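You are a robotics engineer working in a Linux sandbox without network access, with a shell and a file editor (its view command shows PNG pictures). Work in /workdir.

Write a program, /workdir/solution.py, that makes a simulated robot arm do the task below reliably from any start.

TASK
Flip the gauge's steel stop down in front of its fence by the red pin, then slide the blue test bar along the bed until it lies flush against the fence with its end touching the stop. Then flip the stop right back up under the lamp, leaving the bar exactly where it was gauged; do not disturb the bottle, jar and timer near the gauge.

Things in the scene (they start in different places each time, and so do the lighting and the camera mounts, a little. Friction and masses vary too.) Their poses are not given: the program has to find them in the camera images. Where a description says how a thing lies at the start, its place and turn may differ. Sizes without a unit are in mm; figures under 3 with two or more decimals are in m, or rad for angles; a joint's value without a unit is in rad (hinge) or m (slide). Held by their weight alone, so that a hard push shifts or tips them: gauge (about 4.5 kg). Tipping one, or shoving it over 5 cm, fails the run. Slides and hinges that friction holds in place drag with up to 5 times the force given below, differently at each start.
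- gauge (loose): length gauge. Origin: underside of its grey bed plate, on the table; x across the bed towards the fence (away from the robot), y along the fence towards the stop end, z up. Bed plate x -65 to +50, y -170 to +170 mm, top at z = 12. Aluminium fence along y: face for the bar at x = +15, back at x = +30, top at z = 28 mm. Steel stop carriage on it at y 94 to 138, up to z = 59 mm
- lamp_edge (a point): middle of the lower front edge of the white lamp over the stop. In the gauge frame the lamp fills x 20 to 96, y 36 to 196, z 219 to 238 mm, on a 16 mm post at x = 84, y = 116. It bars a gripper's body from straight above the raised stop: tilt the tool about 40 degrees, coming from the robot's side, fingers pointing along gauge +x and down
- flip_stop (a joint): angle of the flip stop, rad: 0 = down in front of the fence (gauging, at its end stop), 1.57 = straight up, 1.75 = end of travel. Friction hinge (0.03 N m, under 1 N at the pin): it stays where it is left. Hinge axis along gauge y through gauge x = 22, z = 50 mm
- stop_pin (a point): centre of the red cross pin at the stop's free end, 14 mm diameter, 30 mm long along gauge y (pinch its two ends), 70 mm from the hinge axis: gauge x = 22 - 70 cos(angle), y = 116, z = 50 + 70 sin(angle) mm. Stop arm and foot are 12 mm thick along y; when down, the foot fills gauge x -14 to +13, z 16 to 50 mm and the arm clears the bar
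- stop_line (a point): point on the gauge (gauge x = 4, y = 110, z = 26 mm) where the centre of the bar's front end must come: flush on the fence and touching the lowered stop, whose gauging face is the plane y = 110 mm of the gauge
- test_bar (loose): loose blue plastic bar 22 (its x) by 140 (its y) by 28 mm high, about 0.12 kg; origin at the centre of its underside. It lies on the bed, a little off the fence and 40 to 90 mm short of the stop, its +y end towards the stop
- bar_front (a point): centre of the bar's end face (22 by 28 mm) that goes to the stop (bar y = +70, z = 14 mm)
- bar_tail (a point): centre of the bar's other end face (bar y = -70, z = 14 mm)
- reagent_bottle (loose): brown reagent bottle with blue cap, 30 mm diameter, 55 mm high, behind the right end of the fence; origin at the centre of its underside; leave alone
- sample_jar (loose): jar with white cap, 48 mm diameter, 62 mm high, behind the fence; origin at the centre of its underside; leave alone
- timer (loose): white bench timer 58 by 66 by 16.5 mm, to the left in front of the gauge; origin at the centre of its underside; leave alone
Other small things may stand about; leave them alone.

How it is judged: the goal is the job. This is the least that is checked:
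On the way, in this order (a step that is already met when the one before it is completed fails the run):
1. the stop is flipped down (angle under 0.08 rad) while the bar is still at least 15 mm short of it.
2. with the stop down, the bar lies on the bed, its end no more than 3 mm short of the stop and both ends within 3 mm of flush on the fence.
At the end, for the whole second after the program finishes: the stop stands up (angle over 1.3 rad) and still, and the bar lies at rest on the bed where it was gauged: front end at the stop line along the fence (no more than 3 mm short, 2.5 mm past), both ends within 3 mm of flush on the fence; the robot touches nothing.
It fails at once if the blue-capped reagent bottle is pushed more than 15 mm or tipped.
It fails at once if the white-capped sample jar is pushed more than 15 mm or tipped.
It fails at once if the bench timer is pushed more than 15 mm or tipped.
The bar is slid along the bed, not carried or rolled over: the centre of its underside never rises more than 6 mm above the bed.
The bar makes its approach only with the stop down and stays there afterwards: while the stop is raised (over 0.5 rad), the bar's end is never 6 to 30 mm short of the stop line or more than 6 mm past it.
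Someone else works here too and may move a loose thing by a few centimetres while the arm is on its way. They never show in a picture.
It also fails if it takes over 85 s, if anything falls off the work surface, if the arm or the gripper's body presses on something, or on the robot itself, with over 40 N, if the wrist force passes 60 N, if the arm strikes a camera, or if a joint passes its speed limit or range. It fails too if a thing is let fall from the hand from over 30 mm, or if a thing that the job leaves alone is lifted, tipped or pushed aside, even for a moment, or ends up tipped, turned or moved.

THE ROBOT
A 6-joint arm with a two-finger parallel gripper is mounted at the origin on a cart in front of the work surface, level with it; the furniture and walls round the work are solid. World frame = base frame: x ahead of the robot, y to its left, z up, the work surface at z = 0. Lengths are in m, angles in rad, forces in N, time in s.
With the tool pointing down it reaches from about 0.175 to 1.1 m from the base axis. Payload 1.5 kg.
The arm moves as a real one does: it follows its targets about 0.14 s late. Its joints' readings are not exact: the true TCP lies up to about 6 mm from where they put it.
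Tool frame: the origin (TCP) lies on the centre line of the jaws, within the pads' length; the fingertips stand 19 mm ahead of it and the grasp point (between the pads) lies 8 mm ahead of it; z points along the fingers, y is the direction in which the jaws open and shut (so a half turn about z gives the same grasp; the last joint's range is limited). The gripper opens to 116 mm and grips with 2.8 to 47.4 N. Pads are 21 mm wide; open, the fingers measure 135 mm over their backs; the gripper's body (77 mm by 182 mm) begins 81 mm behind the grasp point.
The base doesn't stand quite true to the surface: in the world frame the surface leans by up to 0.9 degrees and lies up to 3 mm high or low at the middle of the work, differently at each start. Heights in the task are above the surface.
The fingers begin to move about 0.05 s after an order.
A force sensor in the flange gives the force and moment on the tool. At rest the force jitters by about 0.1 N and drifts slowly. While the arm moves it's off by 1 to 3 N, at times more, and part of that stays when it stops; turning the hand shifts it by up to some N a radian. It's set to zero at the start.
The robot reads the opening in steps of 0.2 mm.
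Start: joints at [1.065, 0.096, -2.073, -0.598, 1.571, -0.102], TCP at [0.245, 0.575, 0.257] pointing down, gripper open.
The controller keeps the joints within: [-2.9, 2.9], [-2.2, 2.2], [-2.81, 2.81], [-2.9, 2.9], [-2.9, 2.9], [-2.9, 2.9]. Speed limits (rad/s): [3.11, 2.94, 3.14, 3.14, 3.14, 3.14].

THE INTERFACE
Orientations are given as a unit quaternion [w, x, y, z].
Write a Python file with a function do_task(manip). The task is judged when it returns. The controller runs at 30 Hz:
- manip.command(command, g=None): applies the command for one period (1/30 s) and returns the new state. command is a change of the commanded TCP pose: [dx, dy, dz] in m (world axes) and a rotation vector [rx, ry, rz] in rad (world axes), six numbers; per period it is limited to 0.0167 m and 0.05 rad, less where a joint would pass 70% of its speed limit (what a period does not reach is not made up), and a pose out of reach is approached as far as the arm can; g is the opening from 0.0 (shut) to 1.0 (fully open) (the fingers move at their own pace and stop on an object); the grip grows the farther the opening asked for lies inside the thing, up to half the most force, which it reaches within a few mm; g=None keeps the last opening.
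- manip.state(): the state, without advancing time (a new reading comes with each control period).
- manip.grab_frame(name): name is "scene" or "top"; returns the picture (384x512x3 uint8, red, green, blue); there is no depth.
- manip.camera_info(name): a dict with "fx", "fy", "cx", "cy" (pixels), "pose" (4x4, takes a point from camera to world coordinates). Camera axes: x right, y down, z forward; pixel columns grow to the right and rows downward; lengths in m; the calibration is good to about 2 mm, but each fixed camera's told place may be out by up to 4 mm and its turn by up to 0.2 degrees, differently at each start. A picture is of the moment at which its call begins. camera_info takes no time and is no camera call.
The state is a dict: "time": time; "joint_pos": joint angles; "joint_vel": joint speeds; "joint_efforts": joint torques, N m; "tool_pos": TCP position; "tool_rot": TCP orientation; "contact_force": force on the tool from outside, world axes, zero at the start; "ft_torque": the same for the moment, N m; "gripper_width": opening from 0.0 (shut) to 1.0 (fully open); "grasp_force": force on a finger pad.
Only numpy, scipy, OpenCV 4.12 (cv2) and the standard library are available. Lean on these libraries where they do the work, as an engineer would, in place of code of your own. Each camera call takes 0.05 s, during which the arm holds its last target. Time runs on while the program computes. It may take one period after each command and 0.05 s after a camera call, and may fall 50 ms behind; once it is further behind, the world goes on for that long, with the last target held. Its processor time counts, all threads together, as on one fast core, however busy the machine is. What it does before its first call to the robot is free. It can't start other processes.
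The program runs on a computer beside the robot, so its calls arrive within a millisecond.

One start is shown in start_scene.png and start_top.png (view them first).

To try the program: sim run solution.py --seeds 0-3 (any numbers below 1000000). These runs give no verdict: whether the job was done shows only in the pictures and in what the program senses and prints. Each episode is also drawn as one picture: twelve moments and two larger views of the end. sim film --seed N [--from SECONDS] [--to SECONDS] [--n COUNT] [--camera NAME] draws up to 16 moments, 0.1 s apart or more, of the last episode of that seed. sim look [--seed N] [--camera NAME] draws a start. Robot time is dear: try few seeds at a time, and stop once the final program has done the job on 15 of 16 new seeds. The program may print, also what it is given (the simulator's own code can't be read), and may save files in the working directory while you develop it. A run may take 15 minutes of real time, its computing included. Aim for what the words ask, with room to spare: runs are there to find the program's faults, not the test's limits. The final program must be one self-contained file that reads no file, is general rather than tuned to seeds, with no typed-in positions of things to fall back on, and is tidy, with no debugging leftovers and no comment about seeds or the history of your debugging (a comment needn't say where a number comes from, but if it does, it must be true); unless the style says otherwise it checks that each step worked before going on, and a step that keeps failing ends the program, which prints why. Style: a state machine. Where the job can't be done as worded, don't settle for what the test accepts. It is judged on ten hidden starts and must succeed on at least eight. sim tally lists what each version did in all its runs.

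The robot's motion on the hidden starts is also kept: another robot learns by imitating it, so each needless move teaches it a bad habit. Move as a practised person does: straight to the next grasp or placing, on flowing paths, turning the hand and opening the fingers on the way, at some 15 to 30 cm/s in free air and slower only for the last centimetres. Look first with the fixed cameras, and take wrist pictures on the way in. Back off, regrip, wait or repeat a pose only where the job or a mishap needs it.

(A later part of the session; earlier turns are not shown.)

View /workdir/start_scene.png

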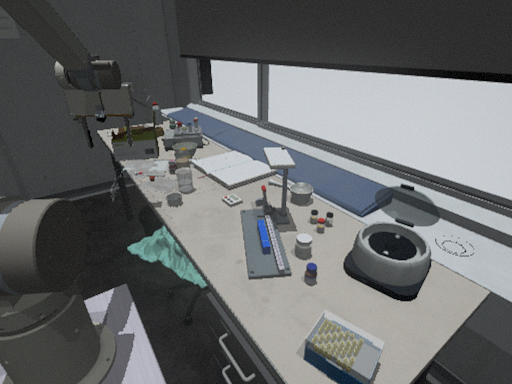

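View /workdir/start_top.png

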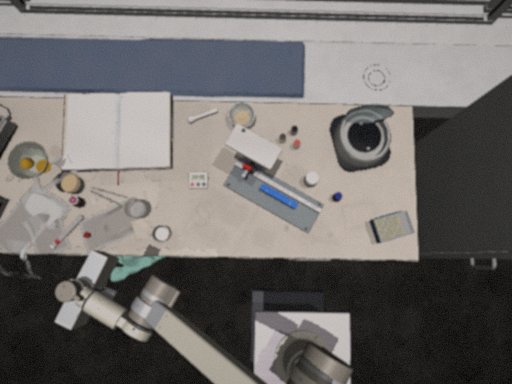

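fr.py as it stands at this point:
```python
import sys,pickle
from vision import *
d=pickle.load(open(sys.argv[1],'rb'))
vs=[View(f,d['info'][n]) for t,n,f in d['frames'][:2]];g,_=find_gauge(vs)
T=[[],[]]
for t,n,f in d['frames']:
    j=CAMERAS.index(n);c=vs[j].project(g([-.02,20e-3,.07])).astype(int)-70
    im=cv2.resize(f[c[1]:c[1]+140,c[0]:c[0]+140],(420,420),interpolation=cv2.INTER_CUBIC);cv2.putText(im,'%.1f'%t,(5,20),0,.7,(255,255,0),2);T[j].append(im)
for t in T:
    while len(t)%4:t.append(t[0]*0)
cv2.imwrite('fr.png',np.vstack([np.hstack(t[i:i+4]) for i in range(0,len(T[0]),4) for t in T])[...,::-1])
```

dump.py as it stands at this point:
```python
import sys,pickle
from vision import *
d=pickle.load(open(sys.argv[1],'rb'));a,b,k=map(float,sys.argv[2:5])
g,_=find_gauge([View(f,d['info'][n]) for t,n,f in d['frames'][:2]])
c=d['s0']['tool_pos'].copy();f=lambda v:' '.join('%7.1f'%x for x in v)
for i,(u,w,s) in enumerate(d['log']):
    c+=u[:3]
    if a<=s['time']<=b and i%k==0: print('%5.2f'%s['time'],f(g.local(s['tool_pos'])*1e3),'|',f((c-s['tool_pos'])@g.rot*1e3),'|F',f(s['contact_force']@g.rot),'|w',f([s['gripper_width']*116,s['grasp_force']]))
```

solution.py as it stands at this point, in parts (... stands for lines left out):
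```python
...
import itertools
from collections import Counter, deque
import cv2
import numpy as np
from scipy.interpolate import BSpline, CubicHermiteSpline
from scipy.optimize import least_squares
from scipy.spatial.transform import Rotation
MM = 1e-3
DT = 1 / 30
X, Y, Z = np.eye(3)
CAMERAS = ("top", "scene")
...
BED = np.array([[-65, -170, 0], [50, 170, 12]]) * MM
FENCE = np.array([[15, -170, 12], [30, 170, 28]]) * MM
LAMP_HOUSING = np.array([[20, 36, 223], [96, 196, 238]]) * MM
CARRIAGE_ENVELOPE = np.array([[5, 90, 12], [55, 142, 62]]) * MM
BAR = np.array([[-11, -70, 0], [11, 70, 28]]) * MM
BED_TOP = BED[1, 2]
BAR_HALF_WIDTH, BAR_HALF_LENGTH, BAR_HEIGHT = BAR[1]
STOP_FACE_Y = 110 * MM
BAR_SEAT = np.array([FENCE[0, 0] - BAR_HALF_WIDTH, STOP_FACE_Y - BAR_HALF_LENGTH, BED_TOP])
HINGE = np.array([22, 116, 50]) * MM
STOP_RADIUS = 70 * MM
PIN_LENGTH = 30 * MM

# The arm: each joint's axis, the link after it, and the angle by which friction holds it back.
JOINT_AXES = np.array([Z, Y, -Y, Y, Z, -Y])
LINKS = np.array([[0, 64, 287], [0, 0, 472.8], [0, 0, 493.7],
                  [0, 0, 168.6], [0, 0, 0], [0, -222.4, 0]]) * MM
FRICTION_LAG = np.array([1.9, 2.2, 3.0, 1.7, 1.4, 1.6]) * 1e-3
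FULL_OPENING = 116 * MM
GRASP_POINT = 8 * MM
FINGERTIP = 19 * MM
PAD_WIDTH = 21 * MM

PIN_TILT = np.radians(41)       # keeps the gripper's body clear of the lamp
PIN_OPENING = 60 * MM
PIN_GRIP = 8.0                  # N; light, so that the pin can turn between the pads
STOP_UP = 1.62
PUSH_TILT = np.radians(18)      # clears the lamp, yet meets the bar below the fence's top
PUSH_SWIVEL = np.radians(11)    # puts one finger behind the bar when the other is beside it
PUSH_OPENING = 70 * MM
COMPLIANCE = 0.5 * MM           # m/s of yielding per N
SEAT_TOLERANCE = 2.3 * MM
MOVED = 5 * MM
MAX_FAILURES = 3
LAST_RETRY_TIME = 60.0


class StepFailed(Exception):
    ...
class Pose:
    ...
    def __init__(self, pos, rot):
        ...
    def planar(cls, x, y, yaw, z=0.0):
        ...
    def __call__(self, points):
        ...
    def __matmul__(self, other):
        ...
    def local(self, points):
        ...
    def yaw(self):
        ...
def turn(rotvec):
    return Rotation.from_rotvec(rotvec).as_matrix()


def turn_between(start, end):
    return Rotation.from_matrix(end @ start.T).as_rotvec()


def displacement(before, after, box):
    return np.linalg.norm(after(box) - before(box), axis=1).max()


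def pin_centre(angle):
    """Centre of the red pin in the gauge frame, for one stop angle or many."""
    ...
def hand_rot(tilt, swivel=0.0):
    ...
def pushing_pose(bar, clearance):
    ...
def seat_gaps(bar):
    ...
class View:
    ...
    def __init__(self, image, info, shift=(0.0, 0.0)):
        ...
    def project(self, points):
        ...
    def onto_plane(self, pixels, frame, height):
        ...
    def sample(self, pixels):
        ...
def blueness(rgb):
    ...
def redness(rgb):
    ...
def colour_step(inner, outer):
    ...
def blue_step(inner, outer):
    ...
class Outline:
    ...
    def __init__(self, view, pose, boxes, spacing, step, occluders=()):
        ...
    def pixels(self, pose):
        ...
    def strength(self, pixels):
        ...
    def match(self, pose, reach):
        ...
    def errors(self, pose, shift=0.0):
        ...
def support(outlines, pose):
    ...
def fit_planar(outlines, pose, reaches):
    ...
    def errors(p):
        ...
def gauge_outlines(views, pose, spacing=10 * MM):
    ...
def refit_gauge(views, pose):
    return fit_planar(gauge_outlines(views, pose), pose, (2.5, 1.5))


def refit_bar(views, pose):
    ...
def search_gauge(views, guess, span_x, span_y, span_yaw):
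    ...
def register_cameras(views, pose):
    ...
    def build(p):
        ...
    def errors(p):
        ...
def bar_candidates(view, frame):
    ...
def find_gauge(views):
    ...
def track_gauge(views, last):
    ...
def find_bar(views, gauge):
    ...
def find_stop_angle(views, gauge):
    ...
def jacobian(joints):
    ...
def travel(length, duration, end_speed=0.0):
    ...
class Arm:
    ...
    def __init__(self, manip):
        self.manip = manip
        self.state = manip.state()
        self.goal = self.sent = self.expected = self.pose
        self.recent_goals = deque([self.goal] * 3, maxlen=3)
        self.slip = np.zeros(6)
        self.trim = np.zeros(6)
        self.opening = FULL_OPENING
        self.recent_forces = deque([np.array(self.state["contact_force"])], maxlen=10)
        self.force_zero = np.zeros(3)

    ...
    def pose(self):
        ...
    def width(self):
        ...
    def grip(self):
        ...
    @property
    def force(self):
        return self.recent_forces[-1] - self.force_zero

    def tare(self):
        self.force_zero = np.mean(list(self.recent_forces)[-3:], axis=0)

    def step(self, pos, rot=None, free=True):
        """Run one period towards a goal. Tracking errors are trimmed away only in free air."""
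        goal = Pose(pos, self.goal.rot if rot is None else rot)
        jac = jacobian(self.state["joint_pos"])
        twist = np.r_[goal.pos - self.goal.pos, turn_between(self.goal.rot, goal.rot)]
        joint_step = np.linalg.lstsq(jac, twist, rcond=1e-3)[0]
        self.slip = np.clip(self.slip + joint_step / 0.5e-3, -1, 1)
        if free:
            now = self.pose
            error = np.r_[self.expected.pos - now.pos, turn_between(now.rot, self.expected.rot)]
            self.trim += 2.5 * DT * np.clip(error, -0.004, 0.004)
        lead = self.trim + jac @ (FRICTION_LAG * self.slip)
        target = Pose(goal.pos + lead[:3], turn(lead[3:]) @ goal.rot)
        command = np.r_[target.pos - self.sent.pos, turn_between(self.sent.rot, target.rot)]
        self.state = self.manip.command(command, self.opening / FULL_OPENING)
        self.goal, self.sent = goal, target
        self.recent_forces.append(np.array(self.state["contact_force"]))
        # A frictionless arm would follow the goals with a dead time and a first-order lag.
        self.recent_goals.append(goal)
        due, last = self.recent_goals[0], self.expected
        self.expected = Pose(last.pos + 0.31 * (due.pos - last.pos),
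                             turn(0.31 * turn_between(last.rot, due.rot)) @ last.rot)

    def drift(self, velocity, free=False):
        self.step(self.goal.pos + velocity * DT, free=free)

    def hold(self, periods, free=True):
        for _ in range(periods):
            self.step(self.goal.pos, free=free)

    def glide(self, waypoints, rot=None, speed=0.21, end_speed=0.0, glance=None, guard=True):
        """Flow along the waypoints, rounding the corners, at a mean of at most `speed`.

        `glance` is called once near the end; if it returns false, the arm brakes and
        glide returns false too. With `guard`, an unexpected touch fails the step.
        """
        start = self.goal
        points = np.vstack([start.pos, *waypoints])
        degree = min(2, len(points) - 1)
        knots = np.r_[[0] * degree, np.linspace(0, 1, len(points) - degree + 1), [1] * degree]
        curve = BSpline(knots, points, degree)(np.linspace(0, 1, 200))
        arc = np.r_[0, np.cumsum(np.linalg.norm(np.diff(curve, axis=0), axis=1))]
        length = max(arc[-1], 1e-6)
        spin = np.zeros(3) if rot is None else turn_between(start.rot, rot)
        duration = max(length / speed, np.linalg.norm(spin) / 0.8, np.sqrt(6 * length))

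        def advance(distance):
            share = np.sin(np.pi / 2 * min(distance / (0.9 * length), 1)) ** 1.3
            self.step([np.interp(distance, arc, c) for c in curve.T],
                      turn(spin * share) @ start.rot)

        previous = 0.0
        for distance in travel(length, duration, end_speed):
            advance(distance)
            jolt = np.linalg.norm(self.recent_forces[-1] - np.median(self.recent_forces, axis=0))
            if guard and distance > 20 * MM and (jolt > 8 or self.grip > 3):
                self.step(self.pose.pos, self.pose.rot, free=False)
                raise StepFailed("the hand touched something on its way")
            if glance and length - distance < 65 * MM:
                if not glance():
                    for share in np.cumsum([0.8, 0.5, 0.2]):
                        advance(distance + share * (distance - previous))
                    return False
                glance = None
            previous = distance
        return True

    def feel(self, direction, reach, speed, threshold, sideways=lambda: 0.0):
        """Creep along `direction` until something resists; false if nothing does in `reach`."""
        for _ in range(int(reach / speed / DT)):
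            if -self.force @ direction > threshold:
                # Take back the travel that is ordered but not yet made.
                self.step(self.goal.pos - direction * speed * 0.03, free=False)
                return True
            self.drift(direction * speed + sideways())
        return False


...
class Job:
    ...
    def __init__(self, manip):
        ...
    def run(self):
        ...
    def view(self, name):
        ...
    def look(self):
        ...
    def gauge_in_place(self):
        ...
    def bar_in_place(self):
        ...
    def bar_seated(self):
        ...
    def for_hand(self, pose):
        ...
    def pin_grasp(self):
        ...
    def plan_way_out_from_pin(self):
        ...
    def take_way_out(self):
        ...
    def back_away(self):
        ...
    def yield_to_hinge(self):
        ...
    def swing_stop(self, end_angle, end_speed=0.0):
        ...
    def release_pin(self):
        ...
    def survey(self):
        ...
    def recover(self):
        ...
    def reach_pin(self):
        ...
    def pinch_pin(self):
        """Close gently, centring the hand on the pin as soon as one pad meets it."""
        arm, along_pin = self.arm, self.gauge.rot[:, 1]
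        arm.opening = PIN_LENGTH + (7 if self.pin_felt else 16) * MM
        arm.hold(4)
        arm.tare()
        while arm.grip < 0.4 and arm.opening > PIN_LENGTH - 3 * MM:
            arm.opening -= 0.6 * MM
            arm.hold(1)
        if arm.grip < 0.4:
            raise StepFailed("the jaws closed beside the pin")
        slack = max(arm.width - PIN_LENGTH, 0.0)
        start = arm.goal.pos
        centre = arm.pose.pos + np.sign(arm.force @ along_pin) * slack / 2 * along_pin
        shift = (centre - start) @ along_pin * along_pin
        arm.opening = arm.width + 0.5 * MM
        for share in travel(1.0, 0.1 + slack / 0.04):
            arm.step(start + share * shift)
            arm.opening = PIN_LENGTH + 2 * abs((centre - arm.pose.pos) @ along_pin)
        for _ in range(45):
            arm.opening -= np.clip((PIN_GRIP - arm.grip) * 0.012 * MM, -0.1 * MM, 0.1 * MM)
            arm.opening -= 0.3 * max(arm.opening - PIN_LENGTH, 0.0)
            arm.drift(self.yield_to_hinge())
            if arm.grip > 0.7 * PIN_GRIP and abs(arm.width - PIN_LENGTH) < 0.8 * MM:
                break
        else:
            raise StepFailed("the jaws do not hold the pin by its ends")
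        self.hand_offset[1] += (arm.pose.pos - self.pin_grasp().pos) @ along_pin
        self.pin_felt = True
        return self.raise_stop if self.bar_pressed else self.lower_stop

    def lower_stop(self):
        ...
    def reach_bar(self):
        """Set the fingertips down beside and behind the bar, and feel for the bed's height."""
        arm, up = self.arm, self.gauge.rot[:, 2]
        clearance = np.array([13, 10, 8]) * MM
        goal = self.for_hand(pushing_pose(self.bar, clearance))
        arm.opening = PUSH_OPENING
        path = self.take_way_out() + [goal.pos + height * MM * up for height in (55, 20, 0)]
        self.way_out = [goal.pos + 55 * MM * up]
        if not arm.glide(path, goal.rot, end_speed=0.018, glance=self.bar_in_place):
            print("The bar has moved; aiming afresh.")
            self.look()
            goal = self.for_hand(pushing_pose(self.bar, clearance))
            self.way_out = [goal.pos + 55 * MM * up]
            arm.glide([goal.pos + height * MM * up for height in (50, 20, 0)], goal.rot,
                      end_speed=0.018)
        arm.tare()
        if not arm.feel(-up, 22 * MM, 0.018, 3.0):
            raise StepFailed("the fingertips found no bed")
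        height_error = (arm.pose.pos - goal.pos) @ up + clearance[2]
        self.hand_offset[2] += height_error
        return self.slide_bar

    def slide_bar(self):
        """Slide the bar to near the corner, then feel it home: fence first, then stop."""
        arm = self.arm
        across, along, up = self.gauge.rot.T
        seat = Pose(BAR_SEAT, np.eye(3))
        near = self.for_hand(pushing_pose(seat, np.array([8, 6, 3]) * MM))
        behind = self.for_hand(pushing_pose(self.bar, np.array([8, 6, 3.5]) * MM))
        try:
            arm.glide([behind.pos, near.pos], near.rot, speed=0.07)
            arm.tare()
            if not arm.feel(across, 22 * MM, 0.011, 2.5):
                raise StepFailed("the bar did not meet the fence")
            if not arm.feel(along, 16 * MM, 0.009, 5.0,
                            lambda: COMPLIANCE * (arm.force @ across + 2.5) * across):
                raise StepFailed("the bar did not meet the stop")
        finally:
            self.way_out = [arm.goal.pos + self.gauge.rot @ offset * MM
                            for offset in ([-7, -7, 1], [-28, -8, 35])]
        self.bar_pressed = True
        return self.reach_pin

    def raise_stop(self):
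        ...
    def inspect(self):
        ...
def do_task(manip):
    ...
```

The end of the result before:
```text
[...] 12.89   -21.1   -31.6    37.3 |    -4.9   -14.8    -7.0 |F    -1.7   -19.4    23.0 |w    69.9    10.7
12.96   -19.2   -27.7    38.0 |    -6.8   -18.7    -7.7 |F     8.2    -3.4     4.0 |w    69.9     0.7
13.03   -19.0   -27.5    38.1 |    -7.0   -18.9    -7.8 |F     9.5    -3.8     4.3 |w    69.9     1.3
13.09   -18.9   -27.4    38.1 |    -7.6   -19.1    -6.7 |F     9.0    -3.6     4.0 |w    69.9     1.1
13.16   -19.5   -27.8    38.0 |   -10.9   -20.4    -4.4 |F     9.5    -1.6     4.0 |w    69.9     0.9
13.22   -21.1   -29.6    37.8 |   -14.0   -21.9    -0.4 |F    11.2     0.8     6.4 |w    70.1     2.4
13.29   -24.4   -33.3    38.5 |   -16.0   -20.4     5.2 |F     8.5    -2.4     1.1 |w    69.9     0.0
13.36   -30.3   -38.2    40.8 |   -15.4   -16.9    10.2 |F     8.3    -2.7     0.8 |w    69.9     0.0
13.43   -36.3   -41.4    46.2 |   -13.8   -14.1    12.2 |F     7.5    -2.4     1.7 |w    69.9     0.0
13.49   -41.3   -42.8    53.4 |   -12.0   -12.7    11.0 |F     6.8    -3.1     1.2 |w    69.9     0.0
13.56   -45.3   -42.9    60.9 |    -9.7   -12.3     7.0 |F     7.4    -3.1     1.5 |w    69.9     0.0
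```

```bash
cd /workdir; cat > fr.py <<'E'
import sys,pickle
from solution import *
d=pickle.load(open(sys.argv[1],'rb'))
vs=[View(f,d['info'][n]) for t,n,f in d['frames'][:2]];g=find_gauge(vs)
T=[]
for t,n,f in d['frames'][int(sys.argv[2]):][:12]:
    j=CAMERAS.index(n);c=vs[j].project(g([-.02,30e-3,.05])).astype(int)-50
    im=cv2.resize(f[c[1]:c[1]+100,c[0]:c[0]+100],(400,400),interpolation=cv2.INTER_CUBIC)
    a=find_stop_angle([View(f,d['info'][n],vs[j].shift)],g)
    cv2.putText(im,'%.1f a=%s'%(t,a and round(a,2)),(5,20),0,.7,(255,255,0),2);T.append(im)
    for s in(-.015,.015):cv2.circle(im,tuple(np.round((vs[j].project(g(pin_centre(0)+s*Y))-c+.5)*4-.5).astype(int).tolist()),1,(0,255,0),-1)
while len(T)%4:T.append(T[0]*0)
cv2.imwrite('fr.png',np.vstack([np.hstack(T[i:i+4]) for i in range(0,len(T),4)])[...,::-1])
E
python3 fr.py data/r_0.36087.pkl 2
```

View /workdir/fr.png

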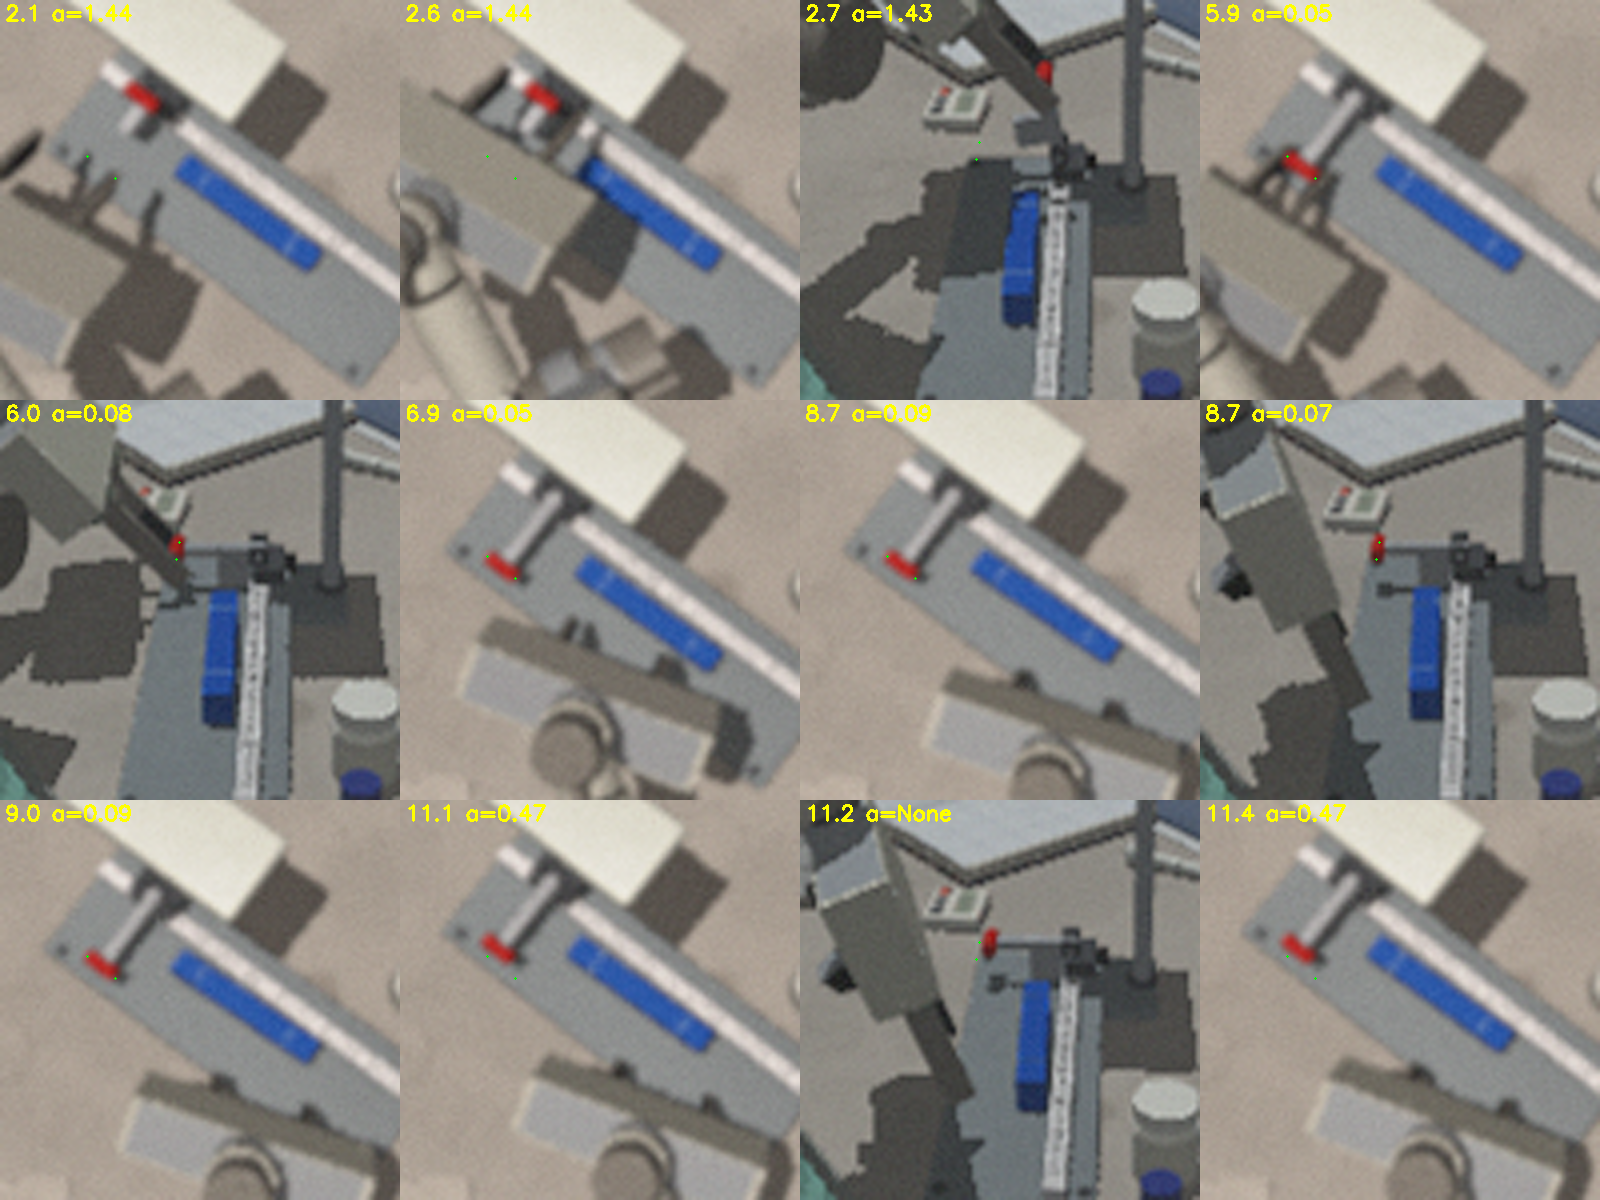

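```bash
cd /workdir; cat > ed.py <<'E'
import re
s=open('solution.py').read()
def rep(a,b):
    global s
    assert s.count(a)==1,(s.count(a),a);s=s.replace(a,b)
def between(a,b,new):
    global s
    i=s.index(a);j=s.index(b,i);s=s[:i]+new+s[j:]
def save(): open('solution.py','w').write(s)
E
cat > e1.py <<'E'
exec(open('ed.py').read())
rep("[1.9, 2.2, 3.0, 1.7, 1.4, 1.6]","[2.3, 1.5, 2.8, 2.2, 1.3, 1.4]")
rep("""self.sent = self.expected = self.pose
        self.recent_goals = deque([self.goal] * 3, maxlen=3)
""","self.sent = self.pose\n")
rep("        self.trim = np.zeros(6)\n","")
between("    def step(self, pos","    def glide(",'''    def step(self, pos, rot=None):
        """Run one period towards a goal, leading each joint by what friction holds it back."""
        goal = Pose(pos, self.goal.rot if rot is None else rot)
        jac = jacobian(self.state["joint_pos"])
        twist = np.r_[goal.pos - self.goal.pos, turn_between(self.goal.rot, goal.rot)]
        joint_step = np.linalg.lstsq(jac, twist, rcond=1e-3)[0]
        self.slip = np.clip(self.slip + joint_step / 0.5e-3, -1, 1)
        lead = jac @ (FRICTION_LAG * self.slip)
        move = capped(goal.pos + lead[:3] - self.sent.pos, 16 * MM)
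        spin = capped(turn_between(self.sent.rot, turn(lead[3:]) @ goal.rot), 0.048)
        self.state = self.manip.command(np.r_[move, spin], self.opening / FULL_OPENING)
        self.goal, self.sent = goal, Pose(self.sent.pos + move, turn(spin) @ self.sent.rot)
        self.recent_forces.append(np.array(self.state["contact_force"]))

    def drift(self, velocity):
        self.step(self.goal.pos + velocity * DT)

    def hold(self, periods):
        for _ in range(periods):
            self.step(self.goal.pos)

''')
rep("def displacement(",'''def capped(vector, limit):
    return vector * limit / max(np.linalg.norm(vector), limit)


def displacement(''')
s=s.replace(", free=False","")
rep("direction * speed * 0.03","direction * speed * DT")
between("        slack = max(arm.width","        for _ in range(45):",'''        slack = max(arm.width - PIN_LENGTH, 0.0)
        shift = np.sign(arm.force @ along_pin) * slack / 2 * along_pin
        start, centre = arm.goal.pos, arm.pose.pos + shift
        arm.opening = arm.width + 0.5 * MM
        for share in travel(1.0, 0.1 + slack / 0.04):
            arm.step(start + share * shift)
            arm.opening = PIN_LENGTH + 2 * abs((centre - arm.pose.pos) @ along_pin)
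''')
rep("0.3 * max(arm.opening","0.2 * max(arm.opening")
s=s.replace("end_speed=0.018","end_speed=0.014")
rep("22 * MM, 0.018, 3.0","22 * MM, 0.014, 2.5")
rep("""        height_error = (arm.pose.pos - goal.pos) @ up + clearance[2]
        self.hand_offset[2] += height_error
""","""        self.hand_offset[2] += (arm.pose.pos - goal.pos) @ up + clearance[2]
        arm.step(arm.goal.pos + ((arm.pose.pos - arm.goal.pos) @ up + SKIM_HEIGHT) * up)
        arm.hold(2)
""")
rep("np.array([8, 6, 3]) * MM))\n        behind","clearance))\n        behind")
rep("np.array([8, 6, 3.5]) * MM","clearance")
rep("        seat = Pose(BAR_SEAT","        clearance = np.array([8 * MM, 6 * MM, SKIM_HEIGHT])\n        seat = Pose(BAR_SEAT")
rep("COMPLIANCE = 0.5","SKIM_HEIGHT = 3 * MM            # of the fingertips over the bed\nCOMPLIANCE = 0.5")
rep("np.array([13, 10, 8])","np.array([13, 10, 10])")
rep("(2.5, 1.5))","(3.5, 2.0, 1.5))")
save()
E
python3 e1.py
cat >> tracer.py <<'E'
_st=Arm.step
def _step(s,*a):
    _st(s,*a);s.manip.log[-1][2]['goal']=s.goal.pos.copy()
Arm.step=_step
E
sed -i "s/f((c-s\['tool_pos'\])@g.rot\*1e3)/f((s['goal']-s['tool_pos'])@g.rot*1e3)/" dump.py
cat solution.py tracer.py harness.py > dev.py; sim run dev.py --seeds 0; python3 dump.py data/r_0.36087.pkl 2.5 18 2
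```

```text
seed 0: ran (26.14 s, 0.38 s of it while the program computed)
  peaks (forces smoothed over 0.04 s; joint_speed as a share of its limit): {'wrist_N': 22.72, 'joint_speed': 0.48}
  printed:
       look 0.0 [500.7, 144.0, 0.9] -37.0 gaps [43.6  8.4  6. ] ang 1.43
       look 2.6 [500.5, 143.2, 0.9] -37.04 gaps [43.   8.7  6.4] ang 1.43
    reach_pin 0.2-2.7  [0. 0. 0.]
    pinch_pin 2.7-4.3 F 10.4 [0.  0.9 0. ]
       look 6.1 [499.9, 143.3, 0.9] -36.91 gaps [42.6  8.6  5.9] ang 0.11
    lower_stop 4.3-6.2 F 14.4 [0.  0.9 0. ]
    reach_bar 6.2-8.3  [0.  0.9 4. ]
    slide_bar 8.3-10.5 F 15.3 [0.  0.9 4. ]
    reach_pin 10.5-10.7  [0.  0.9 4. ]
    Retrying after reach_pin: the hand touched something on its way.
    recover 10.7-11.9 F 16.9 [0.  0.9 4. ]
       look 11.9 [546.0, 188.9, 0.9] -44.12 gaps [ 4.6 -4.2 90.9] ang 0.08
    The bar has moved; aiming afresh.
       look 12.4 [546.1, 188.7, 0.9] -44.21 gaps [ 6.  -3.1 96.7] ang 0.08
    reach_bar 12.2-14.0  [ 0.   0.9 15.6]
    slide_bar 14.0-14.5 F 15.0 [ 0.   0.9 15.6]
    Retrying after slide_bar: the hand touched something on its way.
    recover 14.5-15.2 F 26.5 [ 0.   0.9 15.6]
       look 15.2 [546.3, 189.0, 0.9] -44.29 gaps [ 9.4 12.5 98.2] ang 0.07
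    reach_bar 15.3-17.6  [ 0.   0.9 15.6]
    Retrying after reach_bar: the fingertips found no bed.
    recover 17.6-18.4 F 1.6 [ 0.   0.9 15.6]
       look 18.4 [546.1, 188.7, 0.9] -44.27 gaps [ 8.9 12.5 98.2] ang 0.07
    reach_bar 18.5-20.7  [ 0.   0.9 15.6]
    Retrying after reach_bar: the fingertips found no bed.
    recover 20.7-21.6 F 1.4 [ 0.   0.9 15.6]
       look 21.6 [546.2, 188.9, 0.9] -44.24 gaps [ 9.4 12.1 98.4] ang 0.07
    reach_bar 21.7-23.9  [ 0.   0.9 15.6]
    Giving up in reach_bar: the fingertips found no bed.
    /workdir/data/r_0.36087.pkl
seed 0 drawn, picture: /workdir/pics/film_11_0.png
1 run
 2.54    -2.2   112.8   138.5 |     7.8     3.3   -11.2 |F     6.6    -4.8     3.8 |w    60.0     0.0
 2.61     2.1   113.1   133.2 |     4.9     3.0    -7.7 |F     7.4    -4.2     3.4 |w    60.0     0.0
 2.77     7.7   115.7   127.5 |    -0.5     0.4    -2.1 |F     7.3    -4.0     3.2 |w    60.0     0.0
 2.84     8.2   116.5   127.4 |    -1.0    -0.4    -2.0 |F     7.2    -4.1     3.8 |w    57.1     0.0
 2.91     8.4   117.0   127.6 |    -1.1    -0.9    -2.2 |F     7.3    -4.3     4.0 |w    50.1     0.0
 2.98     8.4   117.2   127.6 |    -1.2    -1.1    -2.3 |F     7.1    -4.3     4.0 |w    46.5     0.0
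 3.04     8.5   117.4   127.5 |    -1.3    -1.3    -2.2 |F     6.9    -4.0     3.9 |w    44.6     0.0
 3.11     8.5   117.5   127.3 |    -1.3    -1.3    -2.0 |F     7.1    -3.5     4.0 |w    43.3     0.0
 3.17     8.5   117.5   127.1 |    -1.3    -1.4    -1.8 |F     7.1    -4.1     3.6 |w    42.1     0.0
 3.24     8.5   117.5   126.9 |    -1.3    -1.4    -1.6 |F     7.1    -4.1     3.9 |w    40.9     0.0
 3.31     8.5   117.6   126.8 |    -1.3    -1.4    -1.5 |F     7.3    -4.0     3.7 |w    39.7     0.0
 3.38     8.5   117.6   126.7 |    -1.3    -1.5    -1.4 |F     7.2    -4.2     3.9 |w    38.5     0.0
 3.44     8.5   117.6   126.7 |    -1.3    -1.5    -1.3 |F     7.2    -3.9     3.9 |w    37.3     0.0
 3.51     8.5   117.6   126.6 |    -1.3    -1.5    -1.3 |F     7.0    -3.9     3.8 |w    36.1     0.0
 3.58     8.8   117.5   126.6 |    -1.6    -1.3    -1.3 |F     7.1    -4.1     3.8 |w    34.9     0.0
 3.64     9.0   117.3   126.6 |    -1.8    -1.2    -1.3 |F     7.2    -4.2     3.7 |w    33.7     0.0
 3.71     9.1   117.3   126.6 |    -1.9    -1.2    -1.3 |F     7.1    -4.2     3.6 |w    32.5     0.0
 3.77     9.2   117.2   126.6 |    -1.9    -1.0    -1.3 |F     4.9    -9.1     6.1 |w    31.3     2.5
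 3.84     9.3   117.0   126.6 |    -2.1    -1.2    -1.3 |F     4.8   -11.1     6.8 |w    30.8     3.4
 3.91     9.4   117.0   126.7 |    -2.2    -1.6    -1.3 |F     4.9    -8.0     5.7 |w    31.1     2.1
 3.98     9.4   117.0   126.7 |    -2.2    -1.7    -1.3 |F     5.0    -8.6     6.1 |w    30.9     2.2
 4.04     9.5   117.0   126.7 |    -2.3    -1.8    -1.2 |F     4.7   -10.6     6.2 |w    30.8     3.4
 4.11     9.5   116.7   126.7 |    -2.3    -1.8    -1.1 |F     5.3    -9.2     6.5 |w    30.4     2.6
 4.17     9.5   116.6   126.7 |    -2.3    -1.8    -1.0 |F     5.7    -8.1     6.1 |w    30.3     2.0
 4.24     9.4   116.4   126.6 |    -2.3    -1.7    -0.9 |F     8.0    -5.5     5.8 |w    30.1     1.0
 4.31     9.3   116.3   126.6 |    -2.1    -1.6    -0.8 |F     8.6    -1.8     5.9 |w    29.9     6.4
 4.38     9.0   116.2   126.6 |    -2.4    -1.4    -0.8 |F     9.1     1.3     4.9 |w    29.9     9.2
 4.44     8.6   116.0   126.6 |    -3.7    -1.0    -1.0 |F    10.6     5.2     0.0 |w    29.9     9.5
 4.51     8.2   115.8   126.6 |    -6.0    -0.4    -1.7 |F    11.2     3.4    -1.5 |w    29.9     9.5
 4.58     6.8   115.7   126.3 |    -8.1    -0.1    -2.5 |F    10.6     3.6     1.0 |w    29.9     9.4
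 4.64     4.6   115.8   125.9 |   -10.1     0.0    -3.4 |F    11.0     2.0     2.2 |w    29.9     9.5
 4.71     1.5   115.9   125.1 |   -11.7     0.1    -4.5 |F    10.4    -0.1     4.1 |w    29.9     9.5
 4.78    -2.4   116.0   123.9 |   -12.9     0.2    -5.7 |F    10.6    -1.4     3.8 |w    29.9     9.5
 4.84    -7.4   116.0   122.1 |   -13.1     0.3    -7.0 |F    11.5     0.0     1.7 |w    29.9     9.6
 4.91   -13.2   116.0   119.8 |   -12.5     0.4    -8.5 |F    14.7     0.6    -3.9 |w    29.9     9.7
 4.97   -18.4   116.0   117.3 |   -12.1     0.6   -10.5 |F    12.6    -0.6     0.7 |w    29.9     9.8
 5.04   -23.4   116.1   113.9 |   -11.7     0.6   -12.0 |F     9.5    -3.5     5.9 |w    29.9     9.8
 5.11   -28.5   116.3   109.6 |   -10.8     0.4   -12.9 |F     7.7    -6.1     7.1 |w    29.9     9.8
 5.17   -34.0   116.3   104.1 |    -9.0     0.4   -12.8 |F     8.5    -5.5     6.6 |w    29.9     9.7
 5.24   -39.0   116.3    97.9 |    -7.0     0.3   -12.2 |F    10.5    -2.8     5.3 |w    29.9     9.7
 5.31   -43.1   116.3    91.8 |    -5.2     0.3   -11.7 |F    11.7    -2.3     3.9 |w    29.9     9.7
 5.38   -46.5   116.3    85.8 |    -3.4     0.5   -11.0 |F    12.8     0.9     4.2 |w    29.9     9.7
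 5.44   -49.3   116.1    80.0 |    -1.7     0.9   -10.1 |F    11.6     3.1     5.4 |w    29.9     9.7
 5.51   -51.3   116.0    74.7 |    -0.3     1.2    -9.0 |F    11.5     2.6     5.6 |w    29.9     9.7
 5.58   -52.6   116.1    69.8 |     0.6     1.3    -7.6 |F     9.8     1.0     6.0 |w    29.9     9.6
 5.64   -53.4   116.2    65.4 |     1.3     1.4    -5.8 |F     9.3     0.5     6.0 |w    29.9     9.5
 5.71   -53.9   116.2    61.7 |     1.8     1.5    -3.7 |F    10.1     0.2     6.4 |w    29.9     9.5
 5.78   -54.1   116.3    59.0 |     2.1     1.6    -1.9 |F     8.6    -0.6     6.6 |w    29.9     9.5
 5.84   -54.2   116.4    57.0 |     2.2     1.6    -1.0 |F     6.0    -3.7     6.3 |w    29.9     9.6
 5.91   -54.2   116.5    55.8 |     2.1     1.4    -0.7 |F     3.6    -6.7     6.5 |w    29.9     9.7
 5.97   -54.1   116.7    55.0 |     1.9     1.2    -1.0 |F    -1.7   -11.0    11.3 |w    29.9     9.9
 6.04   -53.9   116.8    54.9 |     1.7     1.0    -0.4 |F    -0.8   -11.1    13.6 |w    29.9     9.7
 6.21   -53.6   117.9    55.3 |     1.1    -0.0    -0.3 |F     7.2    -4.1     3.9 |w    44.1     0.0
 6.28   -53.6   118.2    55.3 |    -1.5    -0.3     2.6 |F     7.1    -4.2     3.9 |w    52.7     0.0
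 6.34   -54.5   118.5    55.0 |    -5.6    -0.7     8.7 |F     7.5    -4.3     3.3 |w    61.4     0.0
 6.41   -57.1   119.5    56.9 |   -10.1    -1.7    14.9 |F     7.7    -3.8     2.8 |w    67.7     0.0
 6.47   -62.0   120.1    62.3 |   -14.0    -2.2    19.7 |F     7.1    -3.8     3.3 |w    69.4     0.0
 6.54   -69.0   120.1    70.2 |   -11.5   -12.0    20.5 |F     7.1    -4.4     2.8 |w    69.9     0.0
 6.61   -75.7   118.4    80.7 |    -2.2   -27.3    13.3 |F     6.2    -2.7     3.0 |w    69.9     0.0
 6.67   -79.6   111.5    90.6 |     6.2   -38.7     5.1 |F     6.5    -2.2     4.5 |w    69.9     0.0
 6.74   -78.9    97.5    95.9 |    10.9   -43.8     0.8 |F     6.6    -2.7     4.3 |w    69.9     0.0
 6.81   -75.4    78.9    97.1 |    13.3   -44.7     0.1 |F     8.1    -3.3     3.0 |w    69.9     0.0
 6.88   -70.3    58.9    97.0 |    14.2   -44.1     0.2 |F     8.0    -3.0     3.7 |w    69.9     0.0
 6.94   -64.1    39.0    97.3 |    14.0   -43.3    -0.8 |F     7.4    -2.8     3.1 |w    69.9     0.0
 7.01   -57.5    19.6    97.6 |    13.1   -42.1    -2.7 |F     7.8    -3.3     3.1 |w    69.9     0.0
 7.12   -46.8   -12.3    96.7 |     7.6   -27.0    -5.2 |F     7.8    -4.0     3.3 |w    69.9     0.0
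 7.19   -43.0   -25.0    95.1 |     7.7   -26.6   -12.3 |F     7.5    -2.5     3.0 |w    69.9     0.0
 7.26   -38.8   -35.1    92.7 |     3.6   -16.8   -23.8 |F     7.4    -3.3     2.4 |w    69.9     0.0
 7.33   -35.0   -41.3    86.8 |    -0.2   -10.6   -29.4 |F     8.4    -3.0     3.2 |w    69.9     0.0
 7.39   -33.8   -44.5    76.0 |    -1.5    -7.4   -26.9 |F     7.6    -3.0     3.6 |w    69.9     0.0
 7.46   -35.4   -47.7    62.9 |     0.2    -4.2   -18.7 |F     7.2    -2.2     1.9 |w    69.9     0.0
 7.53   -37.4   -50.1    52.2 |     2.2    -1.9    -9.4 |F     7.4    -2.5     1.0 |w    69.9     0.0
 7.59   -38.2   -50.8    46.0 |     3.0    -1.1    -4.1 |F     7.6    -2.8     0.9 |w    69.9     0.0
 7.66   -37.8   -50.3    43.8 |     2.5    -1.6    -2.9 |F     7.4    -2.7     1.5 |w    69.9     0.0
 7.72   -36.6   -49.5    43.5 |     1.4    -2.4    -3.5 |F     7.3    -2.8     1.6 |w    69.9     0.0
 7.79   -35.5   -49.0    43.4 |     0.2    -2.9    -4.3 |F     7.5    -2.4     1.8 |w    69.9     0.0
 7.86   -34.7   -49.0    42.7 |    -0.5    -2.9    -4.6 |F     7.8    -2.7     2.3 |w    69.9     0.0
 7.92   -34.3   -49.3    41.7 |    -0.9    -2.6    -4.5 |F     7.4    -2.4     2.3 |w    69.9     0.0
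 7.99   -34.2   -49.6    40.4 |    -1.1    -2.3    -4.1 |F     7.6    -3.2     1.9 |w    69.9     0.0
 8.06   -34.1   -49.8    39.1 |    -1.1    -2.1    -3.7 |F     7.7    -2.5     1.8 |w    69.9     0.0
 8.12   -34.0   -50.0    37.9 |    -1.2    -1.9    -3.5 |F     7.5    -2.7     2.1 |w    69.9     0.0
 8.19   -33.9   -49.8    37.2 |    -1.3    -2.1    -2.8 |F     2.8    -7.0    12.8 |w    69.9     5.2
 8.26   -33.9   -49.8    37.1 |    -1.4    -2.1     3.1 |F     0.8    -9.2    15.3 |w    69.9     6.6
 8.32   -33.8   -49.7    37.8 |    -1.2    -2.0     2.4 |F     7.6    -3.8     2.0 |w    69.9     0.1
 8.39   -33.6   -49.5    39.2 |    -0.1    -0.3     1.1 |F     7.7    -3.0     2.3 |w    69.9     0.0
 8.46   -33.5   -49.3    40.1 |     1.4     3.6     0.1 |F     7.6    -2.7     2.2 |w    69.9     0.0
 8.53   -33.2   -49.0    40.0 |     2.7     8.8     0.3 |F     7.0    -3.3     1.5 |w    69.9     0.0
 8.59   -31.5   -46.4    40.0 |     2.5    12.5     0.3 |F     7.6    -3.6     1.2 |w    69.9     0.0
 8.66   -29.3   -40.8    40.4 |     1.7    13.8    -0.1 |F     8.2    -4.7     1.2 |w    69.9     0.1
 8.72   -27.5   -33.6    41.0 |     1.0    13.2    -0.7 |F     8.2    -3.0     2.0 |w    69.9     0.1
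 8.79   -26.0   -25.8    41.7 |     0.6    11.6    -1.4 |F     8.2    -2.9     1.5 |w    69.9     0.1
 8.86   -25.0   -18.4    42.4 |     0.3     9.2    -2.1 |F     7.5    -3.4     0.8 |w    69.9     0.1
 8.93   -24.2   -11.9    43.1 |     0.0     6.0    -2.9 |F     7.5    -3.5     2.1 |w    69.9     0.1
 8.99   -23.6    -6.6    43.7 |    -0.4     2.0    -3.5 |F     7.9    -3.4     2.4 |w    69.9     0.1
 9.06   -23.3    -3.5    43.6 |     0.1    -1.2    -3.3 |F     7.1    -3.4     2.1 |w    69.9     0.2
 9.12   -22.8    -2.6    42.9 |     0.3    -2.1    -2.6 |F     7.6    -3.3     2.5 |w    69.9     0.2
 9.19   -22.9    -2.6    42.0 |     1.1    -2.1    -1.8 |F     7.9    -3.6     2.1 |w    69.9     0.1
 9.26   -22.9    -2.7    41.3 |     1.9    -2.0    -1.1 |F     7.5    -3.2     2.0 |w    69.9     0.0
 9.32   -22.4    -2.8    40.9 |     2.1    -1.8    -0.7 |F     7.5    -2.8     2.0 |w    69.9     0.0
 9.39   -21.5    -2.9    40.7 |     2.0    -1.7    -0.5 |F     7.2    -3.0     2.0 |w    69.9     0.0
 9.46   -20.3    -3.1    40.6 |     1.5    -1.5    -0.4 |F     7.6    -3.1     2.0 |w    69.9     0.0
 9.53   -19.2    -3.3    40.6 |     1.0    -1.3    -0.4 |F     7.7    -2.8     1.6 |w    69.9     0.0
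 9.59   -18.0    -3.5    40.6 |     0.7    -1.1    -0.4 |F     7.8    -2.9     1.9 |w    69.9     0.0
 9.66   -17.1    -3.7    40.6 |     0.4    -1.0    -0.3 |F     7.9    -3.3     1.9 |w    69.9     0.0
 9.72   -16.2    -3.8    40.6 |     0.3    -0.9    -0.3 |F     7.5    -3.2     1.5 |w    69.9     0.0
 9.79   -15.3    -3.9    40.5 |     0.2    -0.8    -0.3 |F     7.4    -3.0     1.7 |w    69.9     0.0
 9.86   -14.6    -3.9    40.6 |     0.1    -0.8    -0.3 |F     7.3    -3.3     1.8 |w    69.9     0.0
 9.93   -13.9    -3.9    40.5 |     0.2    -0.8    -0.3 |F     7.5    -2.8     1.9 |w    69.9     0.1
 9.99   -13.1    -3.9    40.5 |     0.2    -0.8    -0.3 |F     7.0    -3.0     1.9 |w    69.9     0.1
10.06   -12.6    -3.8    40.4 |     0.4    -0.8    -0.2 |F     4.5    -3.1     3.5 |w    69.9     1.5
10.12   -12.5    -3.8    40.3 |    -0.2    -0.5    -0.1 |F     2.1    -3.6     5.5 |w    69.9     2.7
10.19   -12.5    -3.8    40.3 |    -0.3     0.1    -0.1 |F     2.3    -3.4     5.8 |w    69.9     2.6
10.26   -12.4    -3.8    40.3 |    -0.5     0.6    -0.1 |F     0.7    -5.2     6.5 |w    69.9     3.3
10.32   -12.3    -3.6    40.2 |    -0.7     1.1     0.0 |F    -1.1    -7.1     9.0 |w    69.9     4.3
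10.39   -12.3    -3.5    40.2 |    -1.0     1.6     0.1 |F    -3.0    -8.1    10.6 |w    69.9     5.2
10.46   -12.3    -3.3    40.1 |    -1.1     1.4     0.2 |F    -1.6    -7.6     9.6 |w    69.9     4.5
10.53   -12.4    -3.1    40.1 |    -2.5    -0.3     0.5 |F    -1.1    -3.4     7.5 |w    69.4     4.3
10.59   -12.7    -3.1    40.0 |    -6.5    -3.3     3.3 |F    -0.8    -5.0     4.3 |w    65.0    21.6
10.66   -14.0    -3.9    40.0 |   -11.2    -4.8     9.9 |F     3.8    -2.2     1.9 |w    62.2    14.2
10.72   -17.0    -6.3    42.2 |     1.6     1.4    -1.6 |F     7.5    -3.3     0.4 |w    60.7     2.6
10.79   -19.8    -7.1    45.2 |     4.4     2.1    -4.7 |F     6.4    -4.5     2.5 |w    60.2     0.0
10.86   -19.0    -6.0    45.2 |     3.6     1.1    -4.7 |F     7.5    -3.3     2.6 |w    60.0     0.1
10.93   -17.1    -4.9    43.9 |     1.5     0.4    -3.2 |F     7.7    -3.5     1.9 |w    60.0     0.3
10.99   -15.9    -3.7    43.1 |    -1.7     2.1    -0.7 |F     6.9    -3.2     2.1 |w    60.0     0.5
11.06   -15.5    -2.8    42.7 |    -5.6     6.8     2.7 |F     8.4    -3.9     2.5 |w    60.0     0.4
11.12   -16.7    -1.7    42.1 |    -9.3    13.5     7.4 |F     9.8   -13.6     5.0 |w    60.0     4.9
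11.19   -20.9     0.1    42.0 |   -11.2    21.1    12.5 |F     7.8   -19.9     0.4 |w    60.2     8.1
11.26   -27.0     5.7    44.2 |   -12.0    26.2    16.1 |F     7.6   -18.8     0.4 |w    60.2     7.1
11.32   -33.0    14.5    48.7 |   -13.4    29.0    17.7 |F     6.3   -17.5     0.3 |w    60.2     6.4
11.39   -39.5    25.7    54.7 |   -14.6    29.8    18.2 |F     6.5   -14.9     0.8 |w    60.2     5.6
11.46   -46.4    38.0    61.3 |   -15.4    29.6    18.0 |F     6.7   -13.3     0.7 |w    60.2     5.1
11.53   -53.8    50.6    68.1 |   -15.5    28.5    17.4 |F     5.2   -12.7     1.1 |w    60.2     4.7
11.59   -61.2    63.2    74.9 |   -14.8    26.7    16.3 |F     3.1   -12.9     3.0 |w    60.0     5.3
11.66   -68.8    74.9    81.1 |   -13.3    24.4    15.2 |F     4.1   -11.4     3.5 |w    60.0     4.5
11.72   -75.7    85.9    87.1 |   -11.4    21.1    13.3 |F     3.1   -11.1     4.3 |w    60.0     4.7
11.79   -81.8    95.7    92.5 |    -8.8    16.8    10.9 |F     1.7   -10.6     3.7 |w    60.0     4.9
11.86   -86.9   103.8    96.9 |    -5.6    11.7     8.1 |F     0.3   -10.8     5.0 |w    60.0     5.3
12.26   -93.8   114.9   103.0 |     1.2     1.0     2.2 |F     2.0    -7.8     3.9 |w    60.0     4.0
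12.38   -93.2   115.4   103.6 |     0.8     0.5     1.6 |F     6.1    -4.2     1.5 |w    67.2     0.9
12.54   -92.5   116.6   104.7 |     0.1    -0.6     0.4 |F     4.9    -5.2     2.5 |w    69.9     1.8
12.61   -92.3   116.8   105.1 |     0.6    -0.4    -0.7 |F     4.6    -5.4     2.8 |w    69.9     1.9
12.68   -91.9   117.1   105.5 |     1.3    -0.0    -2.5 |F     3.8    -6.4     3.0 |w    70.1     2.5
12.74   -91.1   117.5   105.6 |     2.0     0.5    -4.7 |F     3.1    -7.1     3.9 |w    70.1     3.0
12.81   -89.9   118.1   105.5 |     2.3     0.7    -7.5 |F     1.9    -7.5     4.5 |w    70.1     3.7
12.88   -88.7   118.9   104.1 |     2.4     0.7    -9.7 |F     1.5    -8.6     5.0 |w    70.1     4.0
12.94   -87.4   119.8   101.4 |     2.2     0.5   -11.1 |F     3.2    -8.4     4.4 |w    70.1     3.4
13.01   -86.2   120.8    98.0 |     1.4    -0.3   -12.4 |F     5.1    -8.0     3.7 |w    70.1     2.5
13.07   -85.0   122.0    94.3 |     0.4    -1.4   -13.6 |F     6.4    -6.0     2.6 |w    70.1     1.4
13.14   -84.1   123.0    90.4 |    -0.5    -2.4   -14.6 |F     8.3    -6.3     2.2 |w    70.1     0.3
13.21   -83.5   123.8    86.1 |    -1.1    -3.2   -15.2 |F     8.7    -6.0     2.3 |w    69.9     0.0
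13.28   -83.3   124.1    81.4 |    -1.3    -3.5   -15.3 |F     7.6    -6.4     1.1 |w    69.9     0.0
13.34   -83.5   124.3    76.7 |    -1.1    -3.7   -15.1 |F     8.3    -6.8     2.1 |w    69.9     0.0
13.41   -84.2   125.3    72.4 |    -0.4    -4.7   -14.9 |F     8.0    -6.9     1.8 |w    69.9     0.0
13.47   -84.6   126.3    68.5 |    -0.0    -5.7   -14.6 |F     7.1    -7.7     2.3 |w    69.9     0.0
13.54   -84.3   126.8    64.7 |    -0.3    -6.1   -13.8 |F     7.2    -7.3     1.9 |w    69.9     0.0
13.61   -84.4   126.2    60.6 |    -0.2    -5.5   -11.9 |F     7.3    -7.6     2.3 |w    69.9     0.2
13.68   -84.8   124.5    55.9 |     0.2    -3.8    -8.7 |F     7.3    -7.6     2.5 |w    69.9     0.2
13.74   -85.0   123.2    52.1 |     0.3    -2.5    -5.8 |F     6.8    -8.0     2.2 |w    69.9     0.3
13.81   -84.6   123.0    49.8 |    -0.0    -2.3    -4.4 |F     5.8    -8.5     4.6 |w    69.9     1.5
13.88   -84.1   123.4    48.8 |    -0.5    -2.8    -3.5 |F     2.1    -9.4    16.7 |w    70.1     7.6
13.94   -84.0   123.6    48.7 |    -0.6    -2.9     3.2 |F     2.5    -8.9    16.2 |w    70.1     7.2
14.01   -83.9   123.4    49.4 |    -0.6    -2.8     2.5 |F     6.8    -8.0     3.9 |w    70.1     0.8
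14.07   -83.6   122.9    50.4 |     0.3    -2.8     1.4 |F     7.2    -7.8     2.1 |w    69.9     0.1
14.14   -82.7   123.0    51.8 |     1.5    -4.2     0.1 |F     6.8    -7.7     1.8 |w    69.9     0.2
14.21   -81.5   121.9    52.2 |     3.1    -5.2    -0.4 |F     6.8    -7.5     2.6 |w    69.9     0.4
14.28   -79.5   120.1    52.1 |     4.6    -6.0    -0.3 |F     6.6    -7.9     2.2 |w    69.9     0.4
14.34   -76.7   118.0    52.3 |     5.8    -7.1    -0.5 |F     6.1    -7.6     2.7 |w    69.9     0.6
14.41   -73.3   115.7    52.9 |     6.9    -8.4    -1.0 |F     6.3    -7.2     3.3 |w    70.1     1.1
14.47   -69.4   113.3    53.9 |     7.7   -10.0    -2.1 |F     3.2    -7.0     6.7 |w    70.1     3.1
14.54   -66.4   111.2    55.2 |    -3.0     2.0    -1.3 |F    -8.7    -7.0    23.4 |w    70.1    13.3
14.61   -66.6   111.1    55.2 |    -2.8     2.2    -1.3 |F    -1.6    -5.8    16.5 |w    70.1     8.4
14.68   -67.3   111.1    54.2 |    -2.1     2.2    -0.3 |F     5.1    -5.5     5.7 |w    70.1     2.6
14.74   -67.3   111.8    54.0 |    -3.7     0.4     0.4 |F     7.3    -6.8     3.6 |w    69.9     1.1
14.81   -68.1   111.4    53.9 |    -7.0    -1.0     3.4 |F     7.6    -7.0     2.8 |w    69.9     0.7
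14.88   -70.0   111.8    55.5 |   -10.1    -2.6     7.1 |F     8.8    -7.1     1.8 |w    69.9     0.4
14.94   -73.8   111.7    59.2 |   -11.5    -3.1    10.2 |F     8.6    -7.3     1.7 |w    69.9     0.2
15.01   -79.4   110.3    64.2 |   -10.8    -1.8    12.3 |F     8.1    -7.6     1.1 |w    69.9     0.0
15.07   -85.6   108.9    70.3 |    -8.8    -0.3    12.4 |F     7.6    -7.2     1.9 |w    69.9     0.0
15.14   -91.2   108.5    77.2 |    -6.0     0.3    10.0 |F     6.9    -7.4     1.5 |w    69.9     0.0
15.21   -95.5   108.9    83.6 |    -2.7     0.0     5.3 |F     7.7    -7.4     2.1 |w    69.9     0.0
15.43  -100.1   108.9    90.0 |     2.3    -0.3     0.6 |F     8.3    -6.8     1.6 |w    69.9     0.0
15.49  -100.4   108.2    89.6 |     3.6    -0.4     5.7 |F     7.9    -7.2     1.4 |w    69.9     0.0
15.56  -100.7   107.3    90.6 |     5.6    -1.1    11.4 |F     8.2    -7.4     1.2 |w    69.9     0.0
15.62   -99.7   106.0    94.3 |     6.5    -1.4     3.0 |F     8.2    -6.2     1.3 |w    69.9     0.0
15.69   -97.2   105.7    98.2 |     4.0    -1.0   -10.1 |F     8.3    -6.7     3.1 |w    69.9     0.0
15.76   -95.5   104.6    96.6 |     2.3     0.1   -17.7 |F     8.6    -6.4     3.0 |w    69.9     0.0
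15.82   -94.2   104.4    90.7 |     1.0     0.3   -20.2 |F     7.9    -7.1     2.6 |w    69.9     0.0
15.89   -93.7   103.8    81.3 |     0.5     0.9   -17.4 |F     8.3    -6.8     1.9 |w    69.9     0.0
15.96   -93.7   102.7    71.2 |     0.5     2.0   -11.4 |F     7.9    -6.9     1.3 |w    69.9     0.0
16.02   -93.9   101.9    63.1 |     0.7     2.8    -4.7 |F     8.5    -7.7     1.5 |w    69.9     0.0
16.09   -94.0   101.5    58.2 |     0.8     3.2    -0.7 |F     7.9    -7.0     1.6 |w    69.9     0.0
16.16   -94.0   101.6    56.1 |     0.7     3.1     0.4 |F     7.7    -7.2     1.6 |w    69.9     0.0
16.23   -93.8   102.1    55.7 |     0.5     2.6    -0.1 |F     8.0    -7.3     1.9 |w    69.9     0.0
16.29   -93.6   102.4    55.4 |     0.4     2.2    -0.8 |F     7.8    -7.5     2.2 |w    69.9     0.0
16.36   -93.5   102.6    54.9 |     0.3     2.0    -1.2 |F     7.9    -7.4     2.2 |w    69.9     0.0
16.43   -93.5   102.7    54.0 |     0.3     2.0    -1.2 |F     7.6    -7.6     2.2 |w    69.9     0.0
16.49   -93.5   102.6    52.9 |     0.3     2.1    -1.1 |F     7.9    -7.3     2.0 |w    69.9     0.0
16.56   -93.6   102.5    51.8 |     0.3     2.2    -0.9 |F     7.8    -7.5     1.9 |w    69.9     0.0
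16.62   -93.4   102.8    50.9 |     0.2     1.9    -1.0 |F     7.7    -7.3     1.8 |w    69.9     0.0
16.69   -93.2   103.5    50.3 |    -0.1     1.2    -1.3 |F     7.2    -7.3     1.9 |w    69.9     0.0
16.76   -92.9   104.0    49.7 |    -0.3     0.6    -1.6 |F     7.4    -7.2     1.9 |w    69.9     0.0
16.82   -92.8   104.4    49.0 |    -0.5     0.3    -1.8 |F     7.9    -7.2     2.1 |w    69.9     0.0
16.89   -92.6   104.7    48.2 |    -0.6     0.0    -1.9 |F     8.3    -7.4     2.0 |w    69.9     0.0
16.96   -92.5   104.9    47.4 |    -0.7    -0.2    -2.1 |F     7.9    -7.7     1.9 |w    69.9     0.0
17.02   -92.4   105.1    46.6 |    -0.8    -0.5    -2.2 |F     7.8    -7.6     2.3 |w    69.9     0.0
17.09   -92.3   105.4    45.8 |    -0.9    -0.8    -2.4 |F     8.0    -7.4     2.5 |w    69.9     0.0
17.16   -92.2   105.7    45.1 |    -1.0    -1.1    -2.6 |F     7.6    -7.4     2.4 |w    69.9     0.0
17.23   -92.0   106.0    44.3 |    -1.2    -1.4    -2.7 |F     8.0    -7.6     2.0 |w    69.9     0.0
17.29   -91.9   106.3    43.5 |    -1.3    -1.7    -2.9 |F     8.0    -7.8     2.1 |w    69.9     0.0
17.36   -91.8   106.6    42.8 |    -1.4    -1.9    -3.0 |F     7.8    -7.8     1.9 |w    69.9     0.0
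17.43   -91.8   106.6    41.9 |    -1.4    -1.9    -3.1 |F     7.8    -7.7     1.8 |w    69.9     0.0
17.49   -91.8   106.6    40.9 |    -1.4    -2.0    -3.1 |F     8.0    -7.7     1.8 |w    69.9     0.0
17.56   -91.8   106.6    40.0 |    -1.4    -1.9    -3.1 |F     7.7    -7.8     1.5 |w    69.9     0.0
17.62   -91.8   106.6    39.0 |    -1.4    -1.9    -2.1 |F     7.7    -7.5     1.5 |w    69.9     0.0
17.69   -91.8   106.5    38.3 |    -1.4    -1.8    -1.4 |F     7.6    -7.6     1.5 |w    69.9     0.0
17.76   -91.8   106.5    38.0 |    -1.4    -1.8    -0.6 |F     7.5    -7.5     1.9 |w    69.9     0.0
17.82   -91.9   106.5    38.0 |    -1.4    -1.8     3.2 |F     7.8    -7.5     1.8 |w    69.9     0.0
17.89   -91.8   106.6    38.5 |    -1.4    -1.9     9.4 |F     7.5    -6.7     1.5 |w    69.9     0.0
17.96   -92.0   106.0    41.3 |    -1.2    -1.3    15.6 |F     7.2    -7.1     1.4 |w    69.9     0.0
```

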